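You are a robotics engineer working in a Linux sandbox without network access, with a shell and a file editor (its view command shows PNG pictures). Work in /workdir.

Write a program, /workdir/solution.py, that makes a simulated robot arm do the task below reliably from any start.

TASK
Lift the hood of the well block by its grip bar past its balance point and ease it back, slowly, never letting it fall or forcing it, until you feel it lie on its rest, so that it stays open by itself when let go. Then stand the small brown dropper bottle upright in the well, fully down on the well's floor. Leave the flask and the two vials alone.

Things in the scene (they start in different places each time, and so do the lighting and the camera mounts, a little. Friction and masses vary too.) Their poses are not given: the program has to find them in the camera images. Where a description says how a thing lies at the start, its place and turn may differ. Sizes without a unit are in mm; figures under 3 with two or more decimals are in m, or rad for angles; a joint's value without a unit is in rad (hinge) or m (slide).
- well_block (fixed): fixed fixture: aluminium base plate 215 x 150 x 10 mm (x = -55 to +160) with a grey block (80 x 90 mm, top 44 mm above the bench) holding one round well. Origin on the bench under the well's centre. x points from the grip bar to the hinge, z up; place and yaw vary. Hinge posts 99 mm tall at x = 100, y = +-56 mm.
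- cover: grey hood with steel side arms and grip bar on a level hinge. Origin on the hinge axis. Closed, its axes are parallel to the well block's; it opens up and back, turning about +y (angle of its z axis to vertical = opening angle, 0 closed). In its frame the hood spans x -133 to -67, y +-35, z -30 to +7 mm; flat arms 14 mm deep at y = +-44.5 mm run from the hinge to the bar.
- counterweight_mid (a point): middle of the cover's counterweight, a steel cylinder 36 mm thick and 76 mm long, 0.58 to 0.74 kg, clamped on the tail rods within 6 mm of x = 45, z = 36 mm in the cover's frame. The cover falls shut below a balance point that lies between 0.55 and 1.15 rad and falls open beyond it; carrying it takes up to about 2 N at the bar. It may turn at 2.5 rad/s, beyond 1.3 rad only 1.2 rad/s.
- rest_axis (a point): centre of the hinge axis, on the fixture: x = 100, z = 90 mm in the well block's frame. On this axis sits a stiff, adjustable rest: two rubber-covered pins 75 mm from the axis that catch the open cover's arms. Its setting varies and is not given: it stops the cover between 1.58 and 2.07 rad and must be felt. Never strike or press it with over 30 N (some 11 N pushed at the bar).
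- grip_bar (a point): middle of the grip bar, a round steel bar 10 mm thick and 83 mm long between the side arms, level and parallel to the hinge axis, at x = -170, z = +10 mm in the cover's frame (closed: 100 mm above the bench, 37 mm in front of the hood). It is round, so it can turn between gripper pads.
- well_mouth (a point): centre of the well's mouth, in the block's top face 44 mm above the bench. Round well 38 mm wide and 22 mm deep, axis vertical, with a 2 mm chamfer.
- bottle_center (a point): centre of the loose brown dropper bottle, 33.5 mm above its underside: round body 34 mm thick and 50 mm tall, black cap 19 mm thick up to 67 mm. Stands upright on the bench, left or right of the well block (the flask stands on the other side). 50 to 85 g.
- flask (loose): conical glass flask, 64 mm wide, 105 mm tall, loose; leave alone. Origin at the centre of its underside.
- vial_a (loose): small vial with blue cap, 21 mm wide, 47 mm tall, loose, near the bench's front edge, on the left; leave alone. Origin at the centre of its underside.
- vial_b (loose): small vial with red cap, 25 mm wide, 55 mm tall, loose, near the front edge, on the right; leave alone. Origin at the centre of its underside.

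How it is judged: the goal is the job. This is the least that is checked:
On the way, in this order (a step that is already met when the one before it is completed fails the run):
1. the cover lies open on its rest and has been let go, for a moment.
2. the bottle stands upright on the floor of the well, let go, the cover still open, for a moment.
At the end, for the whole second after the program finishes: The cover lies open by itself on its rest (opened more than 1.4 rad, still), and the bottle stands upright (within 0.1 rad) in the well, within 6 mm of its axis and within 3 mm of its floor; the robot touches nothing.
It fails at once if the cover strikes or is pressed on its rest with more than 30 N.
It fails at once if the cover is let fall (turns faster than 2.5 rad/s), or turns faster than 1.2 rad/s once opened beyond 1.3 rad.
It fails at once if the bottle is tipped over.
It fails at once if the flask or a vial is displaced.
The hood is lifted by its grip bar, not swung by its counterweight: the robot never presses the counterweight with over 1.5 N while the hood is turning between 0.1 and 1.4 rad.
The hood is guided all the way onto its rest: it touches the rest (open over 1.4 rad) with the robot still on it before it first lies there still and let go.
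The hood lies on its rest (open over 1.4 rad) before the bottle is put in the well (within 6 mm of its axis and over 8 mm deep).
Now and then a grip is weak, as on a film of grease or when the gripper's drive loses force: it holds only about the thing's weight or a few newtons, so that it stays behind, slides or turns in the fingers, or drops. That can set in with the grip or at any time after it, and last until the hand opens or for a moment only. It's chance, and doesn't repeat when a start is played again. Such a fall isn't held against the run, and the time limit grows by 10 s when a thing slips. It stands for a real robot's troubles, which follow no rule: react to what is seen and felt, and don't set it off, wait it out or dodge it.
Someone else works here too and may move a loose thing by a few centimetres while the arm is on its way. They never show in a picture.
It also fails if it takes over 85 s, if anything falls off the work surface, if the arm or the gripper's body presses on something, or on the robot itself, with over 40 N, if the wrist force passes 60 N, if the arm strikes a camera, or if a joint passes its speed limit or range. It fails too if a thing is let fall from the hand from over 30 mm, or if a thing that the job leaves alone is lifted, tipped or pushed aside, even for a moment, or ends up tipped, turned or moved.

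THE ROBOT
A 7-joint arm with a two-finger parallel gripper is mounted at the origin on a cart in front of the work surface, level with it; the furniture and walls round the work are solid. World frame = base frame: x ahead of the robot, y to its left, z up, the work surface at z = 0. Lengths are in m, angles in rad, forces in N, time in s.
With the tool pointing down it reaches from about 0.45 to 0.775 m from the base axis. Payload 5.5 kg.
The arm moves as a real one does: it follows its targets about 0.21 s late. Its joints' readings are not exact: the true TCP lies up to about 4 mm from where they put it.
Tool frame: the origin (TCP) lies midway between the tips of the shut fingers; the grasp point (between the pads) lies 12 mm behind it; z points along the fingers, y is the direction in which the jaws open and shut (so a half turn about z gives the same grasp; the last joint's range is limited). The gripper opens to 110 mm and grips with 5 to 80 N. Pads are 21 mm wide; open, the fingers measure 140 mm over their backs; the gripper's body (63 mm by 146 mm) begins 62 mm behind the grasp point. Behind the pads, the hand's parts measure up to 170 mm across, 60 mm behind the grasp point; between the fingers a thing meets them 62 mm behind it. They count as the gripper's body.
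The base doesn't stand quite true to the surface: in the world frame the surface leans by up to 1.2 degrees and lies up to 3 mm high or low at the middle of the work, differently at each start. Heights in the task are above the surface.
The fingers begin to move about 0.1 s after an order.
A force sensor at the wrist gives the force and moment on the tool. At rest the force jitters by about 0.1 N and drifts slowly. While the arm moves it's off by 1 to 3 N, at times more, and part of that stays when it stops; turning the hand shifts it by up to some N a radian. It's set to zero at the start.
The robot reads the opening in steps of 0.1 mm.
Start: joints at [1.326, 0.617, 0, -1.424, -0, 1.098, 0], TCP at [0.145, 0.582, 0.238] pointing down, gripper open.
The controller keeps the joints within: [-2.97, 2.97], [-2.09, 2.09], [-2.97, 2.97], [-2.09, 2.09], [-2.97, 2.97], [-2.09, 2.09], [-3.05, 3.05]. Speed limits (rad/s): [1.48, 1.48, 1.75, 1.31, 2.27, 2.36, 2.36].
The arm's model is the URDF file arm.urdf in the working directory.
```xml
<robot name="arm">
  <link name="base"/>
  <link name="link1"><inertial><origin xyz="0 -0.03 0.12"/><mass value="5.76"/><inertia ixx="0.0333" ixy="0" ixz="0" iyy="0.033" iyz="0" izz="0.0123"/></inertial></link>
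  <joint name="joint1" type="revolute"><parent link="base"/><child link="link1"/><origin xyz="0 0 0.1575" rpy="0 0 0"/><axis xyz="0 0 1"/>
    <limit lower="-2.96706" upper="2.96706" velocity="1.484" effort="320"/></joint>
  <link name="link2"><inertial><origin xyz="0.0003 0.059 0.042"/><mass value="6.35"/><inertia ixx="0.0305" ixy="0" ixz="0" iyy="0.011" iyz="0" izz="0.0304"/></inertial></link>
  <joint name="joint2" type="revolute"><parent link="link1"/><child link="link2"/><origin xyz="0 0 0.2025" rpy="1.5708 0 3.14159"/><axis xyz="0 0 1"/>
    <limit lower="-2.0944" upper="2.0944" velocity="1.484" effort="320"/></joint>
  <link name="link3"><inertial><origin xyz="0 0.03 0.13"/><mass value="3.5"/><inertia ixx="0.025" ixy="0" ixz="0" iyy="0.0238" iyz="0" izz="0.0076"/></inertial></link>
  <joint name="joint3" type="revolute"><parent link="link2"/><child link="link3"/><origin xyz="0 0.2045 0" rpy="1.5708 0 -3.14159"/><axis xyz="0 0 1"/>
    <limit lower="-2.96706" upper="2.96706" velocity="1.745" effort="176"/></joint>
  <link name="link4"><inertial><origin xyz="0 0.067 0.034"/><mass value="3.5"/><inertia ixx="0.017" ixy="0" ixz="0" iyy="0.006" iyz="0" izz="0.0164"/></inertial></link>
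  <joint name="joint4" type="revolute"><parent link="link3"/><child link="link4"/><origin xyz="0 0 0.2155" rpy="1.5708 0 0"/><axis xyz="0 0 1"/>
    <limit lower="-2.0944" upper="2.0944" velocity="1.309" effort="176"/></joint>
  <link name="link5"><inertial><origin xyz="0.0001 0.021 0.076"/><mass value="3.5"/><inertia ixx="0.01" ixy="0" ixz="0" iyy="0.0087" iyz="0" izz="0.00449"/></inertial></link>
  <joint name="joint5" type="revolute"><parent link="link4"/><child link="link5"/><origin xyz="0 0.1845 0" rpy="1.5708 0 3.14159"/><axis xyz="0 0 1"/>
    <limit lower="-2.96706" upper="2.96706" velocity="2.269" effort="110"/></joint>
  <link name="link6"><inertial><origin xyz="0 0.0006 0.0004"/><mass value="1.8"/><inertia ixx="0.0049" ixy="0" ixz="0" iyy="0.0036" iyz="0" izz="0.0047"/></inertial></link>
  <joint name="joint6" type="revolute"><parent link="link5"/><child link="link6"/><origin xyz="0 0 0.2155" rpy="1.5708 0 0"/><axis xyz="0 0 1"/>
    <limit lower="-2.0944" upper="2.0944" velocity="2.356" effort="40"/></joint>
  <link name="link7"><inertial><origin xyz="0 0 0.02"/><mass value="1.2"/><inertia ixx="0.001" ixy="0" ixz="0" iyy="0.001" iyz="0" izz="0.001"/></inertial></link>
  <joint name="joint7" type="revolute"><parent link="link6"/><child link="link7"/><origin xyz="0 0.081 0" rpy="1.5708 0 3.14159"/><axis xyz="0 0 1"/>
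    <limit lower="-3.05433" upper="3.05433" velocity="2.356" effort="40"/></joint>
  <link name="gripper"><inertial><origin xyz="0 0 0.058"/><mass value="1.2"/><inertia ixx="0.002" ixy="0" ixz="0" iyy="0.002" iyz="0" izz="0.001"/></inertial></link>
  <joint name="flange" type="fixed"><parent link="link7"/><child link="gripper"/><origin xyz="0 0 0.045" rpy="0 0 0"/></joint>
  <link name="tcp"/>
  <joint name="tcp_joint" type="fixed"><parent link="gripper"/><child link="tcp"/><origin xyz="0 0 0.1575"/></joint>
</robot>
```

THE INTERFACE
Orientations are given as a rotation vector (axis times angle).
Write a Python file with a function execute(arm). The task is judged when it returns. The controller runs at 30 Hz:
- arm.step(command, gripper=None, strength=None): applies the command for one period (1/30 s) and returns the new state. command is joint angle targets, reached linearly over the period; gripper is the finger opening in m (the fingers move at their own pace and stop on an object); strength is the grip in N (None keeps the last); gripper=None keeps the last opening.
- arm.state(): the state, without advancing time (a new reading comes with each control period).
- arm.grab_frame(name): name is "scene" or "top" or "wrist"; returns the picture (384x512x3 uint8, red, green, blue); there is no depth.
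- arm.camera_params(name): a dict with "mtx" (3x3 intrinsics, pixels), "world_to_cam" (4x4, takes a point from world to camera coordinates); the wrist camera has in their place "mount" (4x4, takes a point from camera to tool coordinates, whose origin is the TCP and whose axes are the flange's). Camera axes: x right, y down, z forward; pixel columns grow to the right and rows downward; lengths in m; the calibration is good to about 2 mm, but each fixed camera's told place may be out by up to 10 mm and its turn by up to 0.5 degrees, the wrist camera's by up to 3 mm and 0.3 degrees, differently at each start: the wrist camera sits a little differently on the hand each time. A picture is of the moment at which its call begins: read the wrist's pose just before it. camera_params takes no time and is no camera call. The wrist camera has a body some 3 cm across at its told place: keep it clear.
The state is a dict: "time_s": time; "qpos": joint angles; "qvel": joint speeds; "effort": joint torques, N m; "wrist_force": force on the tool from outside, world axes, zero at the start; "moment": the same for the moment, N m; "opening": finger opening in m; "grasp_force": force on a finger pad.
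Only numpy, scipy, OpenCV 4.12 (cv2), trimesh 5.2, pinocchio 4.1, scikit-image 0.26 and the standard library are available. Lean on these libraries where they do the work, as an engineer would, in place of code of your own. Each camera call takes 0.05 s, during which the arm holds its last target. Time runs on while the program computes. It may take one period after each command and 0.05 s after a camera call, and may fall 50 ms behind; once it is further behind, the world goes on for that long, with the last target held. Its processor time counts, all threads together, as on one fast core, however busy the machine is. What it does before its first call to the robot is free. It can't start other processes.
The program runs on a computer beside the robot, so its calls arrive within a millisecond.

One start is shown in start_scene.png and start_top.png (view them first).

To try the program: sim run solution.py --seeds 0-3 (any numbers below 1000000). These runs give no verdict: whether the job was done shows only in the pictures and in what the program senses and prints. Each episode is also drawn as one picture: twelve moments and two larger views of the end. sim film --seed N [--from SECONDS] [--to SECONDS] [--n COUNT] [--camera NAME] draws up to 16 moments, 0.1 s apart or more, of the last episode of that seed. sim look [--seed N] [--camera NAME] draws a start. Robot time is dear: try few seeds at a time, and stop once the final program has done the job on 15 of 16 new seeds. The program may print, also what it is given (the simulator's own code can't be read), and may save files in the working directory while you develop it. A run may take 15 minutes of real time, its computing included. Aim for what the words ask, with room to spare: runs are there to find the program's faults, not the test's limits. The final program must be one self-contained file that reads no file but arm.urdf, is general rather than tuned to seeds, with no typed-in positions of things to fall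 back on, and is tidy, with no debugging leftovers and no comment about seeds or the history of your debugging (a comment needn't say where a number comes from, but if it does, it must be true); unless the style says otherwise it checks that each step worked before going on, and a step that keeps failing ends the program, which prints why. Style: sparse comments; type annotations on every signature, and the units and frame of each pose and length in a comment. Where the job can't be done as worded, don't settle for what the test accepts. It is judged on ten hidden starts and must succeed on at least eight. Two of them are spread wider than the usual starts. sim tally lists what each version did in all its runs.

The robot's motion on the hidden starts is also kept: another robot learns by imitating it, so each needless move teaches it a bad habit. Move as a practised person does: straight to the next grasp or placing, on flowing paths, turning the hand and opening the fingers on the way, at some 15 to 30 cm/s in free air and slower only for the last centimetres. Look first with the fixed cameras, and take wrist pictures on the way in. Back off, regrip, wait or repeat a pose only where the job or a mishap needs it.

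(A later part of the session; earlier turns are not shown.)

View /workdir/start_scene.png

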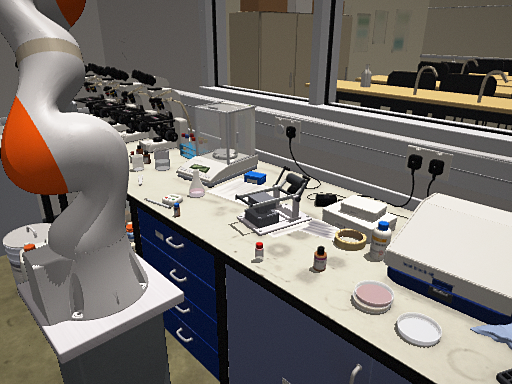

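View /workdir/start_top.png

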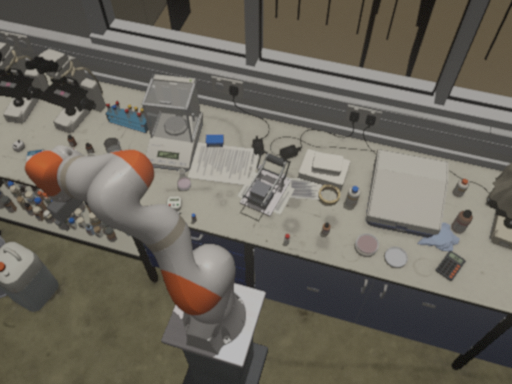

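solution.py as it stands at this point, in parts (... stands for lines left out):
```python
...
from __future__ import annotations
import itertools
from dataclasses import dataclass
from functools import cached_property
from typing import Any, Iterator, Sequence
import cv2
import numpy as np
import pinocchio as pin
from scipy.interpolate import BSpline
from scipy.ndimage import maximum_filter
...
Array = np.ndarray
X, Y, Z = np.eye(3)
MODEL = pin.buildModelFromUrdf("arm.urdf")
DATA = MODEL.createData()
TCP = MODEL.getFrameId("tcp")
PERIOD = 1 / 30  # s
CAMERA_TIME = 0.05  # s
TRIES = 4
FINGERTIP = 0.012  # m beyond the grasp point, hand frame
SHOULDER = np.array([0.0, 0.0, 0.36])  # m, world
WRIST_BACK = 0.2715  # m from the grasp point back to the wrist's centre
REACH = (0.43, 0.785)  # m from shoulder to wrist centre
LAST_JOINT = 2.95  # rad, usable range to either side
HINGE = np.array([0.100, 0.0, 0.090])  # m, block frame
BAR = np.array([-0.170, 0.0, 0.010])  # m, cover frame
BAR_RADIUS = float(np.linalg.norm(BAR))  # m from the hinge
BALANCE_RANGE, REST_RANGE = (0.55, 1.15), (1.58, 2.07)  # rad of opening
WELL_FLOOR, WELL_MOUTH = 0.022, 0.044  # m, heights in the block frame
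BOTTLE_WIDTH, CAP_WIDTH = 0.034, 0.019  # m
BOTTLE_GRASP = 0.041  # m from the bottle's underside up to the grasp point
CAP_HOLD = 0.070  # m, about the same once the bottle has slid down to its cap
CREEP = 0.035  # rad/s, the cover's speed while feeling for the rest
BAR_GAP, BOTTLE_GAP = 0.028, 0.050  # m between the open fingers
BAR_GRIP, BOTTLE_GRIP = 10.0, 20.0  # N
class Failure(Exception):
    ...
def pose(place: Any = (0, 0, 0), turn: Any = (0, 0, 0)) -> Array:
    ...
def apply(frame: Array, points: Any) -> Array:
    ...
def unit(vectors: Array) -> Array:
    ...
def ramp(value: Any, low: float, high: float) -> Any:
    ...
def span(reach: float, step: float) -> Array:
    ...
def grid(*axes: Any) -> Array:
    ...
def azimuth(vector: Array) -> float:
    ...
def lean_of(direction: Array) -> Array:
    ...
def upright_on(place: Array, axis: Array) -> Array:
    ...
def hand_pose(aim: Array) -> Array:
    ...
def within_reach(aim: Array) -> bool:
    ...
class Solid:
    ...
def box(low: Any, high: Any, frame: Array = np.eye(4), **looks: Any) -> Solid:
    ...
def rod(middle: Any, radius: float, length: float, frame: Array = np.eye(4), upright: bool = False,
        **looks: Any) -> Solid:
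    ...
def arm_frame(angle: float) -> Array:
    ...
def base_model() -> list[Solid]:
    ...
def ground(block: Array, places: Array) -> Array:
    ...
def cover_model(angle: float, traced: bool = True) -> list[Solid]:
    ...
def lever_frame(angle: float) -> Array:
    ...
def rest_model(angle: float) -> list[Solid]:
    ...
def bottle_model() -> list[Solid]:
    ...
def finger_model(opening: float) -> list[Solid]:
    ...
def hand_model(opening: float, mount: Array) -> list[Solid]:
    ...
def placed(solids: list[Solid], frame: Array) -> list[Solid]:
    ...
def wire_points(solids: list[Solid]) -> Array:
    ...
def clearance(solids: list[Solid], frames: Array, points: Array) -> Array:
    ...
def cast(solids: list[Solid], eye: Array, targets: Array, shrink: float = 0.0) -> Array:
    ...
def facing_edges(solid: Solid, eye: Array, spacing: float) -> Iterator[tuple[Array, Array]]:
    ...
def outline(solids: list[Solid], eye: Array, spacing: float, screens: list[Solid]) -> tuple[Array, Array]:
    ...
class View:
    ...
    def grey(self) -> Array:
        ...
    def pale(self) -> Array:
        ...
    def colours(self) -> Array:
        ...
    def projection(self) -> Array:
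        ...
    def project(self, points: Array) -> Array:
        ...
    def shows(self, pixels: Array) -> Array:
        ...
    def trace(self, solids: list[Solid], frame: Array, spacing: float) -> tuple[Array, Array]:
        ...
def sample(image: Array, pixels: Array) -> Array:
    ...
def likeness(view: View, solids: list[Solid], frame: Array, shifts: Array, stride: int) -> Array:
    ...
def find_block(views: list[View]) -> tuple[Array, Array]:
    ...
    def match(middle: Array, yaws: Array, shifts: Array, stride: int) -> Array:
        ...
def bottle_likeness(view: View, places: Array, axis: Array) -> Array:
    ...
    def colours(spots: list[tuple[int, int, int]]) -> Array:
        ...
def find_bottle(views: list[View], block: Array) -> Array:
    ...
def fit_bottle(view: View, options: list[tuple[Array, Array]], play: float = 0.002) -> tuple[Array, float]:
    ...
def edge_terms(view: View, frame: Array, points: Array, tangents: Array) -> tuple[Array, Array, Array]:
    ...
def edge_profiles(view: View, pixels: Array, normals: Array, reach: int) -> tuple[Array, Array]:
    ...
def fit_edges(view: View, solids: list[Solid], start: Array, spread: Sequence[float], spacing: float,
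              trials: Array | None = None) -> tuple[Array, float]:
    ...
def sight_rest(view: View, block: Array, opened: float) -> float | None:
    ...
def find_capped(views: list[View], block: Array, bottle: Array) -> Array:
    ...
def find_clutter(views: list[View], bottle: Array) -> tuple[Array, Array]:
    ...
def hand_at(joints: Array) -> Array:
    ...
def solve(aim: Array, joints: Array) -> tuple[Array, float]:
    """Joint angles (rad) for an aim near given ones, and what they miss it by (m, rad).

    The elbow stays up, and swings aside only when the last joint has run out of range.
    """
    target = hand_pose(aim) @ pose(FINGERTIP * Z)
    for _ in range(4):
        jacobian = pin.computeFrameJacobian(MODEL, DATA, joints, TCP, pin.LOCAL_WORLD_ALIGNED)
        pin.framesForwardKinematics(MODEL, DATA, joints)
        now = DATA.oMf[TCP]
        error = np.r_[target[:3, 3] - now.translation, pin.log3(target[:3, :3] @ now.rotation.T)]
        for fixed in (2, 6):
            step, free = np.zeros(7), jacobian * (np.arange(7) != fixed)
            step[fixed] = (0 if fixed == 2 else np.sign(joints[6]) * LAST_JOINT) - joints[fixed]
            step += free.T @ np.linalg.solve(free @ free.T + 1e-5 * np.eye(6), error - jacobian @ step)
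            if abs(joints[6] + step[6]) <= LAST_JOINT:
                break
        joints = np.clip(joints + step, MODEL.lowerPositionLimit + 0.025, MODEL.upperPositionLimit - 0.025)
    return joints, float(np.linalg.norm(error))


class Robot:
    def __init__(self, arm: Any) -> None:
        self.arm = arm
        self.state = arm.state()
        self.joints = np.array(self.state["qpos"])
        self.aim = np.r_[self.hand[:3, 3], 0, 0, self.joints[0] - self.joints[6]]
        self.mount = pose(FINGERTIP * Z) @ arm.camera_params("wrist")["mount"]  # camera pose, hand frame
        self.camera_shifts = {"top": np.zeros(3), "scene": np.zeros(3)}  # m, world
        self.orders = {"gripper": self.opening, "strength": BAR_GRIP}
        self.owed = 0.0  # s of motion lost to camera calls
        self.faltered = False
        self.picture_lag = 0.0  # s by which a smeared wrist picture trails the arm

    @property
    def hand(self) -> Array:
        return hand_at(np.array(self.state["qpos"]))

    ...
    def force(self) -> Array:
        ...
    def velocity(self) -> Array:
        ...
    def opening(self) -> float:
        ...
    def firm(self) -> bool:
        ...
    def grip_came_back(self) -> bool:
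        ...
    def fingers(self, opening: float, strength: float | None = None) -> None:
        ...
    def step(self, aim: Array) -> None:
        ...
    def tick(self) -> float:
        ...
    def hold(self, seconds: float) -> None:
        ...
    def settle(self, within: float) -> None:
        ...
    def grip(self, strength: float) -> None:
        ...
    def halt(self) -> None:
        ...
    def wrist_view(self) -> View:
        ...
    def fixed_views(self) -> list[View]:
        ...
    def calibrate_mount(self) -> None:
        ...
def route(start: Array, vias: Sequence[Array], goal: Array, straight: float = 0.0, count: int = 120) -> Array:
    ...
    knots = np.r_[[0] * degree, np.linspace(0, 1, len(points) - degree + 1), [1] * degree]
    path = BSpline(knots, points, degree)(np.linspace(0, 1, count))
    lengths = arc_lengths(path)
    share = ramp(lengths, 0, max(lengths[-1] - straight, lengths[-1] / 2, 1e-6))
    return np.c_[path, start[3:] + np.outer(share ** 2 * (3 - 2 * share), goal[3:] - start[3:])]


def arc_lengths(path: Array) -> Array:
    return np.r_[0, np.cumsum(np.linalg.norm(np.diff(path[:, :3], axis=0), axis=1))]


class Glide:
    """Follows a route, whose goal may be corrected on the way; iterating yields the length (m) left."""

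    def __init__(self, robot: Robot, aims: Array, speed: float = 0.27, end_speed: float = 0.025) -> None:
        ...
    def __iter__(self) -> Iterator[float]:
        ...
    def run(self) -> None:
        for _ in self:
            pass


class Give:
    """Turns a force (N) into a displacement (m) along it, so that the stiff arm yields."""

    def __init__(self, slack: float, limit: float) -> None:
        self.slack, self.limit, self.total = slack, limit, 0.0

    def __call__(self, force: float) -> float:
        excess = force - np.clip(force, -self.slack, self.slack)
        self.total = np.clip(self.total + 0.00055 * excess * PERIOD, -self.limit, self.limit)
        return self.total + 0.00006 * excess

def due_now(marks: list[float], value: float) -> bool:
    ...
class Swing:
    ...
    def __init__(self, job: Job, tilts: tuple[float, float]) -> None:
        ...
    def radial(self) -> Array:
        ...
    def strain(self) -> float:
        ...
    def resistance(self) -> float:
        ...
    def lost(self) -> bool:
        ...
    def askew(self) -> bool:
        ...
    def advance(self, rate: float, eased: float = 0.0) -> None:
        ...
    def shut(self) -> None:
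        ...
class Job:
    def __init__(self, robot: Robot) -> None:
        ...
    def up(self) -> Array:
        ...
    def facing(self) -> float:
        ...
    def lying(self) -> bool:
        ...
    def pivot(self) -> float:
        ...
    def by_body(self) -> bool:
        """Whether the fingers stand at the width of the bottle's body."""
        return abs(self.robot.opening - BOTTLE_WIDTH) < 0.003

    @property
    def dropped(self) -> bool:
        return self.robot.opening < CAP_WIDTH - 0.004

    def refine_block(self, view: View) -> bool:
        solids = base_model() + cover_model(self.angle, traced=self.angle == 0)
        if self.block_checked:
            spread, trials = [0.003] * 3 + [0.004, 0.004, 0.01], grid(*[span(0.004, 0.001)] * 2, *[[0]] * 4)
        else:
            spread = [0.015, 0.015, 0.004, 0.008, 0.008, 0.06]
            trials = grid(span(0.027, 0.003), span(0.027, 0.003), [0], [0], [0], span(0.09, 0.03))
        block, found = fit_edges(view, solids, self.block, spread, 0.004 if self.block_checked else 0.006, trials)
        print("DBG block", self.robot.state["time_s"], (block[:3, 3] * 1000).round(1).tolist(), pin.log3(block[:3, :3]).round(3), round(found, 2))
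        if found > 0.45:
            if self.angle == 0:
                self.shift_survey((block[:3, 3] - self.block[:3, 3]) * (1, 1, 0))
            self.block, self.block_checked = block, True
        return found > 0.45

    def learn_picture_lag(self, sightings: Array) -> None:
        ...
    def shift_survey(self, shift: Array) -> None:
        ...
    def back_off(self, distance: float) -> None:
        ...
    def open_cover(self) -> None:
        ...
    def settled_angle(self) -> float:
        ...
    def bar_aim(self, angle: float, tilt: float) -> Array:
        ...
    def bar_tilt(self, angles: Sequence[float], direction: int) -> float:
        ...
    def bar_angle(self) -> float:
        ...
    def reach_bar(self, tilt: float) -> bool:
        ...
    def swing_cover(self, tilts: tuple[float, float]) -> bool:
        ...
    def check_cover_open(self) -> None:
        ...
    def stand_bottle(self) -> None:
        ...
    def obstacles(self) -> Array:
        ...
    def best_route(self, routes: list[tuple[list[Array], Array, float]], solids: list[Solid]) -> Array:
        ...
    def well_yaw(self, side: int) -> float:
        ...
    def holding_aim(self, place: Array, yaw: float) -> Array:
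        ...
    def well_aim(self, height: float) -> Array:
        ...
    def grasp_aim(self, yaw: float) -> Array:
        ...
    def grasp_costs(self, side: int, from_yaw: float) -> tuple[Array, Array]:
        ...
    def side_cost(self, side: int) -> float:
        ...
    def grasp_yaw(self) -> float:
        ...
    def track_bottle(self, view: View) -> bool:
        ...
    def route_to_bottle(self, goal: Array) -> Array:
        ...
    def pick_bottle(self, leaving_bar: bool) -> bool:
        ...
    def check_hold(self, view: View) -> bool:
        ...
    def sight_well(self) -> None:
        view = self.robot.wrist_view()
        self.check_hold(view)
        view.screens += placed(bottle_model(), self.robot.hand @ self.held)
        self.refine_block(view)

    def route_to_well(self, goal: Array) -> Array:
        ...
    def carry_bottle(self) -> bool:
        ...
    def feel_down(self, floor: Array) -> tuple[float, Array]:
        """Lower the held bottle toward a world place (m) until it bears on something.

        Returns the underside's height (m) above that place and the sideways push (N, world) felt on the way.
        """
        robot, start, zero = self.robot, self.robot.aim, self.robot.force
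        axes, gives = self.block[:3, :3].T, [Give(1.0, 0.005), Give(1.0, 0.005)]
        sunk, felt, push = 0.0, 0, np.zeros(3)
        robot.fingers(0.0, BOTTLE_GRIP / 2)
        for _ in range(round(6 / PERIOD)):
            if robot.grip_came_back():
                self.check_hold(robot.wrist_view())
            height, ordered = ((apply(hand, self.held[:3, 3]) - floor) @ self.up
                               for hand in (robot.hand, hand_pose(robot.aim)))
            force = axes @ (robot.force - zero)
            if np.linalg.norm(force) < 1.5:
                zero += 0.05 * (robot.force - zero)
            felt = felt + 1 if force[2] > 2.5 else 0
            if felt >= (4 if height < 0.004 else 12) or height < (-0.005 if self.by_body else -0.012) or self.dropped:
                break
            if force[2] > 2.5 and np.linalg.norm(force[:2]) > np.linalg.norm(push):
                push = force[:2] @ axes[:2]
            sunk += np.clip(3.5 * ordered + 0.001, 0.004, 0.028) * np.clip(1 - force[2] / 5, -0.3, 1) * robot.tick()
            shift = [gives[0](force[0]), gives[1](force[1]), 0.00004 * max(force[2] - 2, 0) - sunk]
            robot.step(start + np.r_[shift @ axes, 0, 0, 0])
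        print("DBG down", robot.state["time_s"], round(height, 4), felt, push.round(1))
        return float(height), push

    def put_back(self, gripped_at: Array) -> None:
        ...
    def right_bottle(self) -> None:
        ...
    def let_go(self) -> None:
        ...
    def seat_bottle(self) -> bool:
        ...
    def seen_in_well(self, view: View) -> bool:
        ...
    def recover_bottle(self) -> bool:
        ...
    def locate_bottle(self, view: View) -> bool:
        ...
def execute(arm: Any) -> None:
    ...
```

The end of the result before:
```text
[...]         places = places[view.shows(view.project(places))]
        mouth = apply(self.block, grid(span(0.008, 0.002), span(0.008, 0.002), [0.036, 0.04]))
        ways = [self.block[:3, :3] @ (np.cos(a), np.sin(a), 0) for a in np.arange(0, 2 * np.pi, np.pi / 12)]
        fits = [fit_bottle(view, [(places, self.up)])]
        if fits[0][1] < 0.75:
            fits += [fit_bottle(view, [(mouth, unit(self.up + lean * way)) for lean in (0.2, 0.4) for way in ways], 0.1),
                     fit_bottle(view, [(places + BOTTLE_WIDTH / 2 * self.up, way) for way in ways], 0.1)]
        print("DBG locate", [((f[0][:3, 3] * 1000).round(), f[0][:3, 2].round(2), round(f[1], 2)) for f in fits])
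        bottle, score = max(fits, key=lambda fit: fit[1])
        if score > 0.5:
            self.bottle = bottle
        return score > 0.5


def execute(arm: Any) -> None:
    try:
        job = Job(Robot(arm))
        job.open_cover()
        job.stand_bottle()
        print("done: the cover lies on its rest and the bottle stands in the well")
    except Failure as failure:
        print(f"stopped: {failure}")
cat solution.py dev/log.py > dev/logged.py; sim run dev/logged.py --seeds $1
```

```bash
cd /workdir && sed -n 328,354p solution.py; grep -v DBG solution.py | awk 'length>120{print NR": "length": "$0}'; python -m pyflakes --version
```

```text
    eye = apply(np.linalg.inv(frame), view.camera[:3, 3])
    corners = np.vstack([apply(s.frame, grid(*[(-1, 1)] * 3) * (s.half + 0.012)) for s in solids])
    hull = cv2.convexHull(view.project(apply(frame, corners)).astype(np.int32))
    rows, columns = np.nonzero(cv2.fillConvexPoly(np.zeros(view.grey.shape, np.uint8), hull, 1)[::stride, ::stride])
    rays = np.c_[columns * stride, rows * stride, np.ones(len(rows))] @ np.linalg.inv(view.matrix).T
    rays = rays @ (frame[:3, :3].T @ view.camera[:3, :3]).T
    hits = np.vstack([cast(solids, eye, eye + rays), -eye[2] / rays[:, 2]])
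    drawn = np.array([s.grey for s in solids] + [0.8], np.float32)[hits.argmin(0)]
    seen = apply(view.projection(), apply(frame, eye + rays * hits.min(0)[:, None])).astype(np.float32)
    moved = (shifts @ view.projection()[:, :3].T).astype(np.float32)
    u, v, w = (moved[:, i, None] + seen[:, i] for i in range(3))
    values = cv2.remap(view.pale, u / w, v / w, cv2.INTER_LINEAR)
    values -= values.mean(1, keepdims=True)
    return values @ unit(drawn - drawn.mean()) / (np.sqrt(np.einsum("ij,ij->i", values, values)) + 1e-6)


def find_block(views: list[View]) -> tuple[Array, Array]:
    """World pose of the shut fixture from the fixed cameras, and its place (m) according to each."""
    solids = base_model() + cover_model(0.0)

    def match(middle: Array, yaws: Array, shifts: Array, stride: int) -> Array:
        return np.array([[likeness(view, solids, pose(middle, Z * yaw), shifts, stride) for view in views] for yaw in yaws])

    # The cameras disagree a little, so each may slide the model by itself.
    middle, yaws, xs, ys = 0.55 * X, span(0.8, 0.2), span(0.156, 0.013), span(0.325, 0.013)
    places = middle + grid(xs, ys, [0])
    scores = match(middle, yaws, places - middle, 4).reshape(len(yaws), len(views), len(xs), len(ys))
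349: 124:         return np.array([[likeness(view, solids, pose(middle, Z * yaw), shifts, stride) for view in views] for yaw in yaws])
897: 123:             scores = [sum(likeness(view, base_model() + cover_model(angle), self.block, shifts, 2).max() for view in views)
998: 123:         _, found = fit_edges(self.robot.wrist_view(), cover_model(self.angle), self.block, [0.003] * 3 + [0.02] * 3, 0.005)
1073: 127:                  + np.minimum(0.015 * under_camera, 0.5) + 0.3 * turning - 0.1 * turns + 2 * np.maximum(turns - LAST_JOINT, 0))
1093: 124:         bottle, score = fit_bottle(view, [(self.bottle[:3, 3] + shifts, self.bottle[:3, 2])], 0.05 if self.lying else 0.002)
1106: 121:         detours = [middle - front * self.block[:3, 0] + rise * Z for front, rise in ((0, 0), (0.06, 0.01), (0.12, 0.03))]
1155: 122:             moved, better = fit_edges(view, bottle_model(), start, [0.01, 0.001, 0.01, 0.002, 0.1, 0.001], 0.0015, trials)
1328: 121:             fits += [fit_bottle(view, [(mouth, unit(self.up + lean * way)) for lean in (0.2, 0.4) for way in ways], 0.1),
4.1.0 Python 3.13.15 on Linux
```

```bash
cd /workdir && python - <<'E'
s=open('solution.py').read()
def rep(a,b):
    global s
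    assert s.count(a)==1,(s.count(a),a)
    s=s.replace(a,b)
rep("""        return np.array([[likeness(view, solids, pose(middle, Z * yaw), shifts, stride) for view in views] for yaw in yaws])
""","""        return np.array([[likeness(view, solids, pose(middle, Z * yaw), shifts, stride) for view in views]
                         for yaw in yaws])
""")
rep("""            scores = [sum(likeness(view, base_model() + cover_model(angle), self.block, shifts, 2).max() for view in views)
                      for angle in angles]
""","""            scores = [sum(likeness(view, base_model() + cover_model(angle), self.block, shifts, 2).max()
                          for view in views) for angle in angles]
""")
rep("""        _, found = fit_edges(self.robot.wrist_view(), cover_model(self.angle), self.block, [0.003] * 3 + [0.02] * 3, 0.005)
""","""        view = self.robot.wrist_view()
        _, found = fit_edges(view, cover_model(self.angle), self.block, [0.003] * 3 + [0.02] * 3, 0.005)
""")
rep("""                 + np.minimum(0.015 * under_camera, 0.5) + 0.3 * turning - 0.1 * turns + 2 * np.maximum(turns - LAST_JOINT, 0))
""","""                 + np.minimum(0.015 * under_camera, 0.5)
                 + 0.3 * turning - 0.1 * turns + 2 * np.maximum(turns - LAST_JOINT, 0))
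""")
rep("""        bottle, score = fit_bottle(view, [(self.bottle[:3, 3] + shifts, self.bottle[:3, 2])], 0.05 if self.lying else 0.002)
""","""        play = 0.05 if self.lying else 0.002
        bottle, score = fit_bottle(view, [(self.bottle[:3, 3] + shifts, self.bottle[:3, 2])], play)
""")
rep("""        detours = [middle - front * self.block[:3, 0] + rise * Z for front, rise in ((0, 0), (0.06, 0.01), (0.12, 0.03))]
""","""        detours = [middle - front * self.block[:3, 0] + rise * Z
                   for front, rise in ((0, 0), (0.06, 0.01), (0.12, 0.03))]
""")
rep("""            moved, better = fit_edges(view, bottle_model(), start, [0.01, 0.001, 0.01, 0.002, 0.1, 0.001], 0.0015, trials)
""","""            spread = [0.01, 0.001, 0.01, 0.002, 0.1, 0.001]
            moved, better = fit_edges(view, bottle_model(), start, spread, 0.0015, trials)
""")
rep("""            fits += [fit_bottle(view, [(mouth, unit(self.up + lean * way)) for lean in (0.2, 0.4) for way in ways], 0.1),
                     fit_bottle(view, [(places + BOTTLE_WIDTH / 2 * self.up, way) for way in ways], 0.1)]
""","""            leaning = [(mouth, unit(self.up + lean * way)) for lean in (0.2, 0.4) for way in ways]
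            lying = [(places + BOTTLE_WIDTH / 2 * self.up, way) for way in ways]
            fits += [fit_bottle(view, leaning, 0.1), fit_bottle(view, lying, 0.1)]
""")
rep("        self.faltered = False\n","        self.faltered = False  # the grip has been less than firm since it was last asked about\n")
rep("height < (-0.005 if self.by_body else -0.012)","height < (-0.007 if self.by_body else -0.012)")
rep("""    def __init__(self, slack: float, limit: float) -> None:
        self.slack, self.limit, self.total = slack, limit, 0.0
""","""    def __init__(self, slack: float, limit: float) -> None:
        self.slack, self.limit, self.total = slack, limit, 0.0  # N, m, m
""")
rep("""    \"\"\"Follows a route, whose goal may be corrected on the way; iterating yields the length (m) left.\"\"\"""",
"""    \"\"\"Follows a route (speeds in m/s) whose goal may be corrected on the way; yields the length (m) left.\"\"\"""")
rep("""def arc_lengths(path: Array) -> Array:
""","""def arc_lengths(path: Array) -> Array:
    \"\"\"Length (m) of a path up to each of its points.\"\"\"
""")
rep("""    def hand(self) -> Array:
""","""    def hand(self) -> Array:
        \"\"\"World pose of the hand frame, as the joints tell it.\"\"\"
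""")
rep("""    def refine_block(self, view: View) -> bool:
""","""    def refine_block(self, view: View) -> bool:
        \"\"\"Update the block's world pose from a wrist picture; False if too few of its edges show.\"\"\"
""")
open('solution.py','w').write(s)
E
cp solution.py dev/src.py; grep -v DBG dev/src.py > solution.py; python -m pyflakes solution.py; python - <<'E'
import ast
t=ast.parse(open('/workdir/solution.py').read())
src=open('/workdir/solution.py').read()
import re
for n in ast.walk(t):
    if isinstance(n,ast.FunctionDef):
        if n.returns is None: print('noret',n.name)
        for a in n.args.args+([n.args.vararg] if n.args.vararg else [])+([n.args.kwarg] if n.args.kwarg else []):
            if a.annotation is None and a.arg!='self': print('noann',n.name,a.arg)
        if len(re.findall(r'\b'+n.name+r'\b',src))<2 and not n.name.startswith('__'): print('unused',n.name)
for n in t.body:
    if isinstance(n,ast.Assign):
        for x in ast.walk(n.targets[0]):
            if isinstance(x,ast.Name) and len(re.findall(r'\b'+x.id+r'\b',src))<2: print('unused const',x.id)
E
awk 'length>120' solution.py; wc -l solution.py; sim --help
```

```text
unused execute
1353 solution.py
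usage: sim [-h] {run,look,film,tally} ...

positional arguments:
  {run,look,film,tally}

options:
  -h, --help            show this help message and exit
```

```bash
cd /workdir && sim run solution.py --seeds 200-207
```

```text
seed 200: ran (20.96 s, 0.19 s of it while the program computed)
  peaks (forces smoothed over 0.04 s; joint_speed as a share of its limit): {'wrist_N': 11.37, 'joint_speed': 0.52}
  printed:
    done: the cover lies on its rest and the bottle stands in the well
seed 201: ran (20.62 s, 0.16 s of it while the program computed)
  peaks (forces smoothed over 0.04 s; joint_speed as a share of its limit): {'wrist_N': 10.93, 'joint_speed': 0.49}
  printed:
    done: the cover lies on its rest and the bottle stands in the well
seed 202: ran (21.07 s, 0.31 s of it while the program computed)
  peaks (forces smoothed over 0.04 s; joint_speed as a share of its limit): {'wrist_N': 13.78, 'joint_speed': 0.42}
  printed:
    done: the cover lies on its rest and the bottle stands in the well
seed 203: ran (20.88 s, 0.18 s of it while the program computed)
  peaks (forces smoothed over 0.04 s; joint_speed as a share of its limit): {'wrist_N': 11.97, 'joint_speed': 0.5}; upsets: ['bottle was moved 23 mm at 12.0 s']
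  printed:
    done: the cover lies on its rest and the bottle stands in the well
seed 204: ran (20.97 s, 0.11 s of it while the program computed)
  peaks (forces smoothed over 0.04 s; joint_speed as a share of its limit): {'wrist_N': 10.81, 'joint_speed': 0.48}
  printed:
    done: the cover lies on its rest and the bottle stands in the well
seed 205: ran (20.43 s, 0.1 s of it while the program computed)
  peaks (forces smoothed over 0.04 s; joint_speed as a share of its limit): {'wrist_N': 10.5, 'joint_speed': 0.55}; upsets: ['bottle was moved 21 mm at 12.0 s']
  printed:
    done: the cover lies on its rest and the bottle stands in the well
seed 206: ran (19.84 s, 0.21 s of it while the program computed)
  peaks (forces smoothed over 0.04 s; joint_speed as a share of its limit): {'wrist_N': 11.71, 'joint_speed': 0.4}; upsets: ['bottle was moved 22 mm at 12.1 s']
  printed:
    done: the cover lies on its rest and the bottle stands in the well
seed 207: ran (19.52 s, 0.12 s of it while the program computed)
  peaks (forces smoothed over 0.04 s; joint_speed as a share of its limit): {'wrist_N': 11.12, 'joint_speed': 0.37}; upsets: ['bottle was moved 16 mm at 1.7 s']
  printed:
    done: the cover lies on its rest and the bottle stands in the well
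seed 200 drawn, picture: /workdir/pics/film_97_200.png
seed 201 drawn, picture: /workdir/pics/film_97_201.png
seed 202 drawn, picture: /workdir/pics/film_97_202.png
seed 203 drawn, picture: /workdir/pics/film_97_203.png
seed 204 drawn, picture: /workdir/pics/film_97_204.png
seed 205 drawn, picture: /workdir/pics/film_97_205.png
seed 206 drawn, picture: /workdir/pics/film_97_206.png
seed 207 drawn, picture: /workdir/pics/film_97_207.png
8 run
```

View /workdir/pics/film_97_202.png

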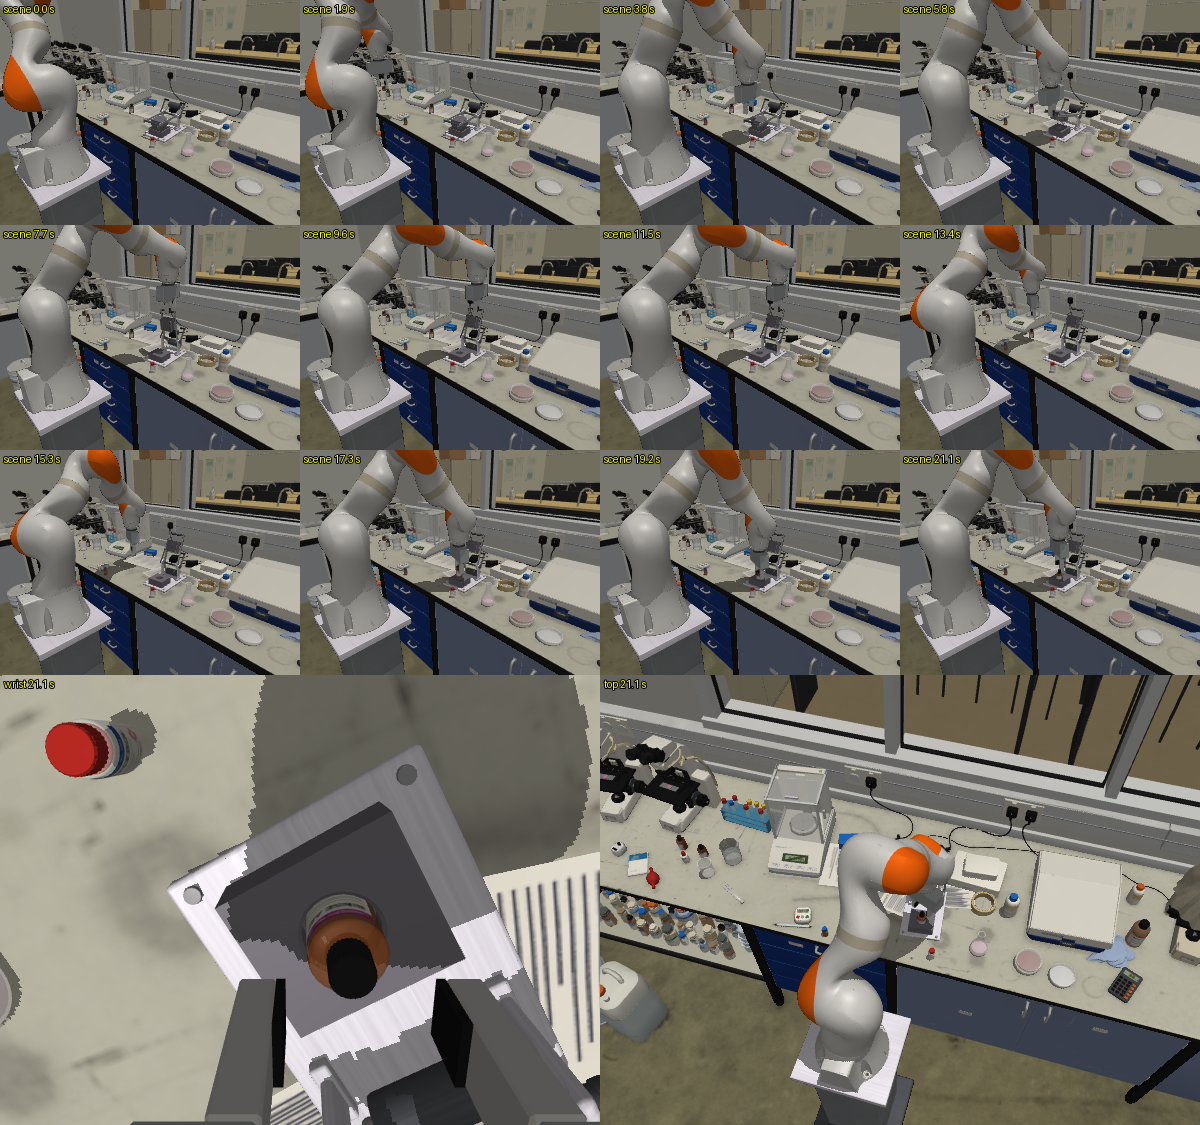

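```bash
cd /workdir && sim run solution.py --seeds 208-215
```

```text
seed 208: ran (21.84 s, 0.21 s of it while the program computed)
  peaks (forces smoothed over 0.04 s; joint_speed as a share of its limit): {'wrist_N': 11.03, 'joint_speed': 0.46}
  printed:
    done: the cover lies on its rest and the bottle stands in the well
seed 209: ran (22.23 s, 0.27 s of it while the program computed)
  peaks (forces smoothed over 0.04 s; joint_speed as a share of its limit): {'wrist_N': 11.11, 'joint_speed': 0.41}
  printed:
    done: the cover lies on its rest and the bottle stands in the well
seed 210: ran (19.4 s, 0.27 s of it while the program computed)
  peaks (forces smoothed over 0.04 s; joint_speed as a share of its limit): {'wrist_N': 11.29, 'joint_speed': 0.37}; upsets: ['bottle was moved 23 mm at 11.7 s']
  printed:
    done: the cover lies on its rest and the bottle stands in the well
seed 211: ran (20.55 s, 0.25 s of it while the program computed)
  peaks (forces smoothed over 0.04 s; joint_speed as a share of its limit): {'wrist_N': 11.95, 'joint_speed': 0.48}; upsets: ['bottle was moved 22 mm at 12.7 s']
  printed:
    done: the cover lies on its rest and the bottle stands in the well
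seed 212: ran (19.0 s, 0.07 s of it while the program computed)
  peaks (forces smoothed over 0.04 s; joint_speed as a share of its limit): {'wrist_N': 14.68, 'joint_speed': 0.68}
  printed:
    done: the cover lies on its rest and the bottle stands in the well
seed 213: ran (22.21 s, 0.28 s of it while the program computed)
  peaks (forces smoothed over 0.04 s; joint_speed as a share of its limit): {'wrist_N': 11.03, 'joint_speed': 0.47}
  printed:
    done: the cover lies on its rest and the bottle stands in the well
seed 214: ran (20.58 s, 0.28 s of it while the program computed)
  peaks (forces smoothed over 0.04 s; joint_speed as a share of its limit): {'wrist_N': 10.25, 'joint_speed': 0.56}; upsets: ['bottle was moved 24 mm at 12.8 s']
  printed:
    done: the cover lies on its rest and the bottle stands in the well
seed 215: ran (21.05 s, 0.12 s of it while the program computed)
  peaks (forces smoothed over 0.04 s; joint_speed as a share of its limit): {'wrist_N': 9.72, 'joint_speed': 0.44}; upsets: ['bottle was moved 25 mm at 11.9 s']
  printed:
    done: the cover lies on its rest and the bottle stands in the well
seed 208 drawn, picture: /workdir/pics/film_105_208.png
seed 209 drawn, picture: /workdir/pics/film_105_209.png
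seed 210 drawn, picture: /workdir/pics/film_105_210.png
seed 211 drawn, picture: /workdir/pics/film_105_211.png
seed 212 drawn, picture: /workdir/pics/film_105_212.png
seed 213 drawn, picture: /workdir/pics/film_105_213.png
seed 214 drawn, picture: /workdir/pics/film_105_214.png
seed 215 drawn, picture: /workdir/pics/film_105_215.png
8 run
```

```bash
cd /workdir && python - <<'E'
import cv2,glob,numpy as np
fs=sorted(glob.glob('pics/film_97_2*.png')+glob.glob('pics/film_105_2*.png'),key=lambda f:f[-7:])
for k in range(2):
    T=[]
    for f in fs[8*k:8*k+8]:
        im=cv2.imread(f)
        w=cv2.resize(im[675:,:600],(400,300)); s=cv2.resize(im[490:640,990:1140],(300,300),interpolation=cv2.INTER_CUBIC)
        t=np.hstack([w,s]); cv2.putText(t,f[-7:-4],(5,290),0,0.8,(0,255,255),2); T.append(t)
    cv2.imwrite(f'pics/ends{k}.png',np.vstack([np.hstack(T[i:i+2]) for i in range(0,8,2)]))
E
sim tally | tail -25; grep -n -i -E "dbg|seed|debug" solution.py
```

View /workdir/pics/ends0.png

View /workdir/pics/ends1.png

```text
versions 1-11: 73 runs
version 12, dev/f_6.py: 1 runs, on seeds 6; peak wrist force 13 N, highest fall 59 mm, largest shift of a thing to be left alone 0 mm
version 13, dev/f_5.py: 1 runs, on seeds 5; peak wrist force 13 N, highest fall 0 mm, largest shift of a thing to be left alone 0 mm
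version 14, dev/f_23.py: 1 runs, on seeds 23; peak wrist force 61 N, highest fall 0 mm, largest shift of a thing to be left alone 0 mm
version 15, dev/f_24.py: 1 runs, on seeds 24; peak wrist force 18 N, highest fall 0 mm, largest shift of a thing to be left alone 0 mm
version 16, dev/f_22.py: 1 runs, on seeds 22; peak wrist force 15 N, highest fall 0 mm, largest shift of a thing to be left alone 0 mm
version 17, dev/f_8.py: 1 runs, on seeds 8; peak wrist force 19 N, highest fall 22 mm, largest shift of a thing to be left alone 0 mm
version 18, dev/f_25.py: 1 runs, on seeds 25; peak wrist force 0 N, highest fall 0 mm, largest shift of a thing to be left alone 0 mm
version 19, dev/f_8.py: 1 runs, on seeds 8; peak wrist force 16 N, highest fall 10 mm, largest shift of a thing to be left alone 0 mm
version 20, dev/f_24.py: 1 runs, on seeds 24; peak wrist force 17 N, highest fall 6 mm, largest shift of a thing to be left alone 0 mm
version 21, dev/f_23.py: 1 runs, on seeds 23; peak wrist force 29 N, highest fall 0 mm, largest shift of a thing to be left alone 0 mm
version 22, dev/logged.py: 6 runs, on seeds 25,101,112,114,120,122; peak wrist force 15 N, highest fall 0 mm, largest shift of a thing to be left alone 0 mm
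version 23, solution.py as it stands: 16 runs, on seeds 200-215; peak wrist force 15 N, highest fall 0 mm, largest shift of a thing to be left alone 0 mm
```

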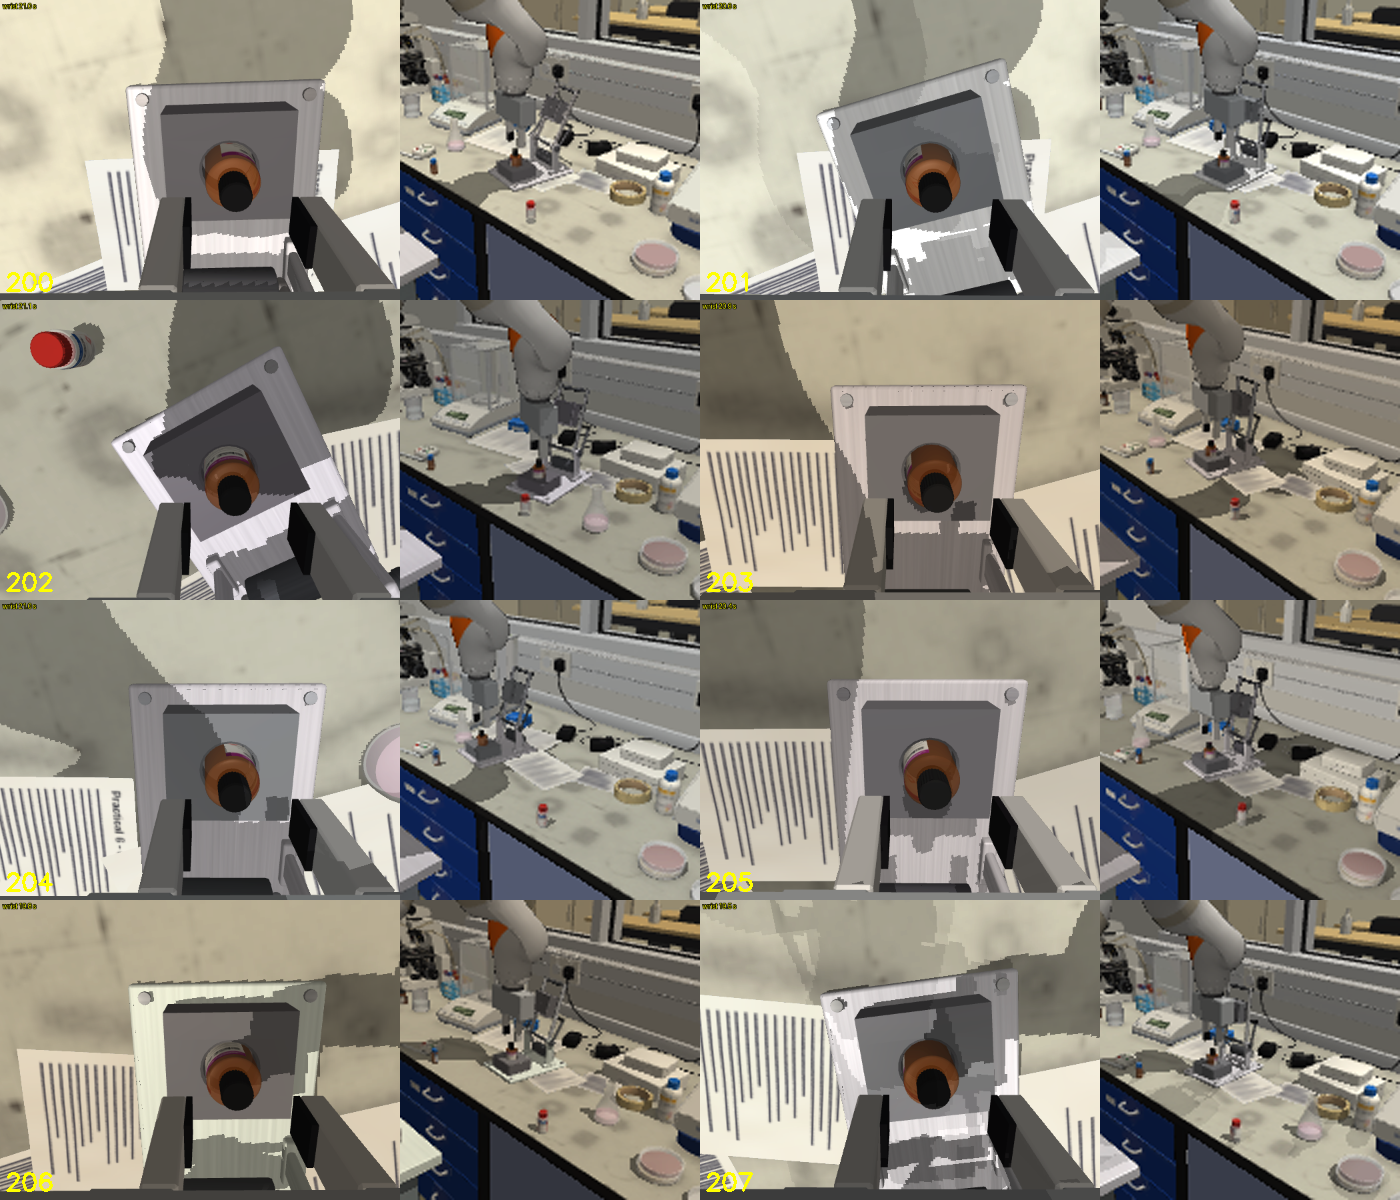

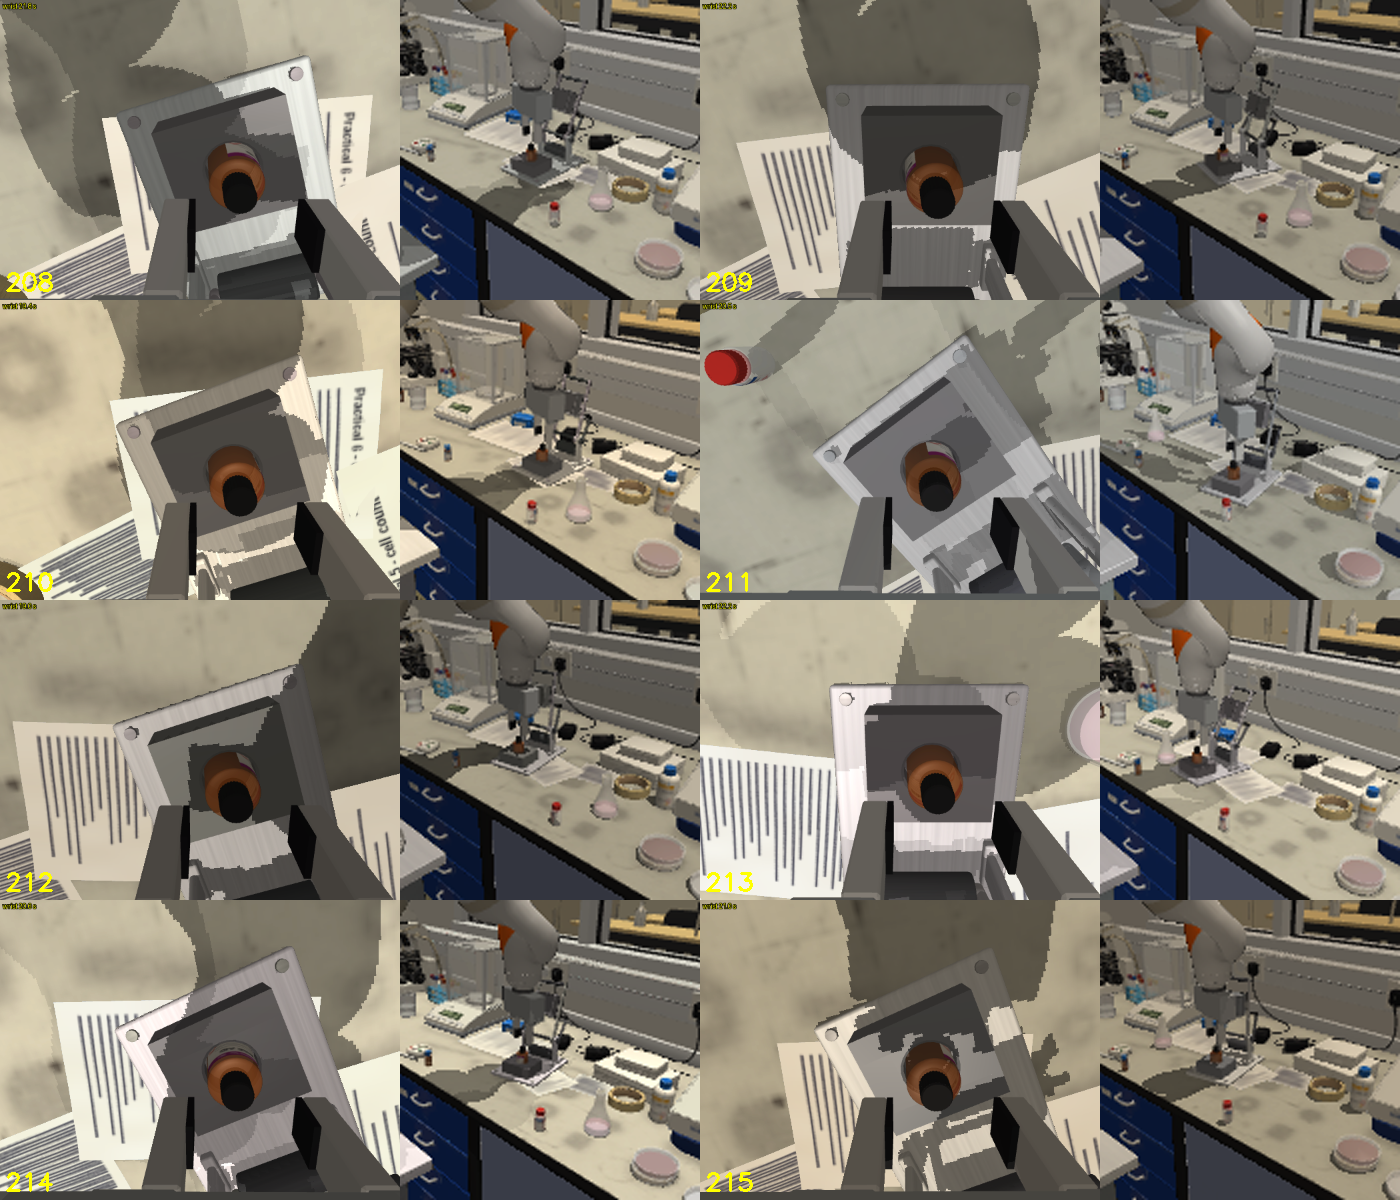

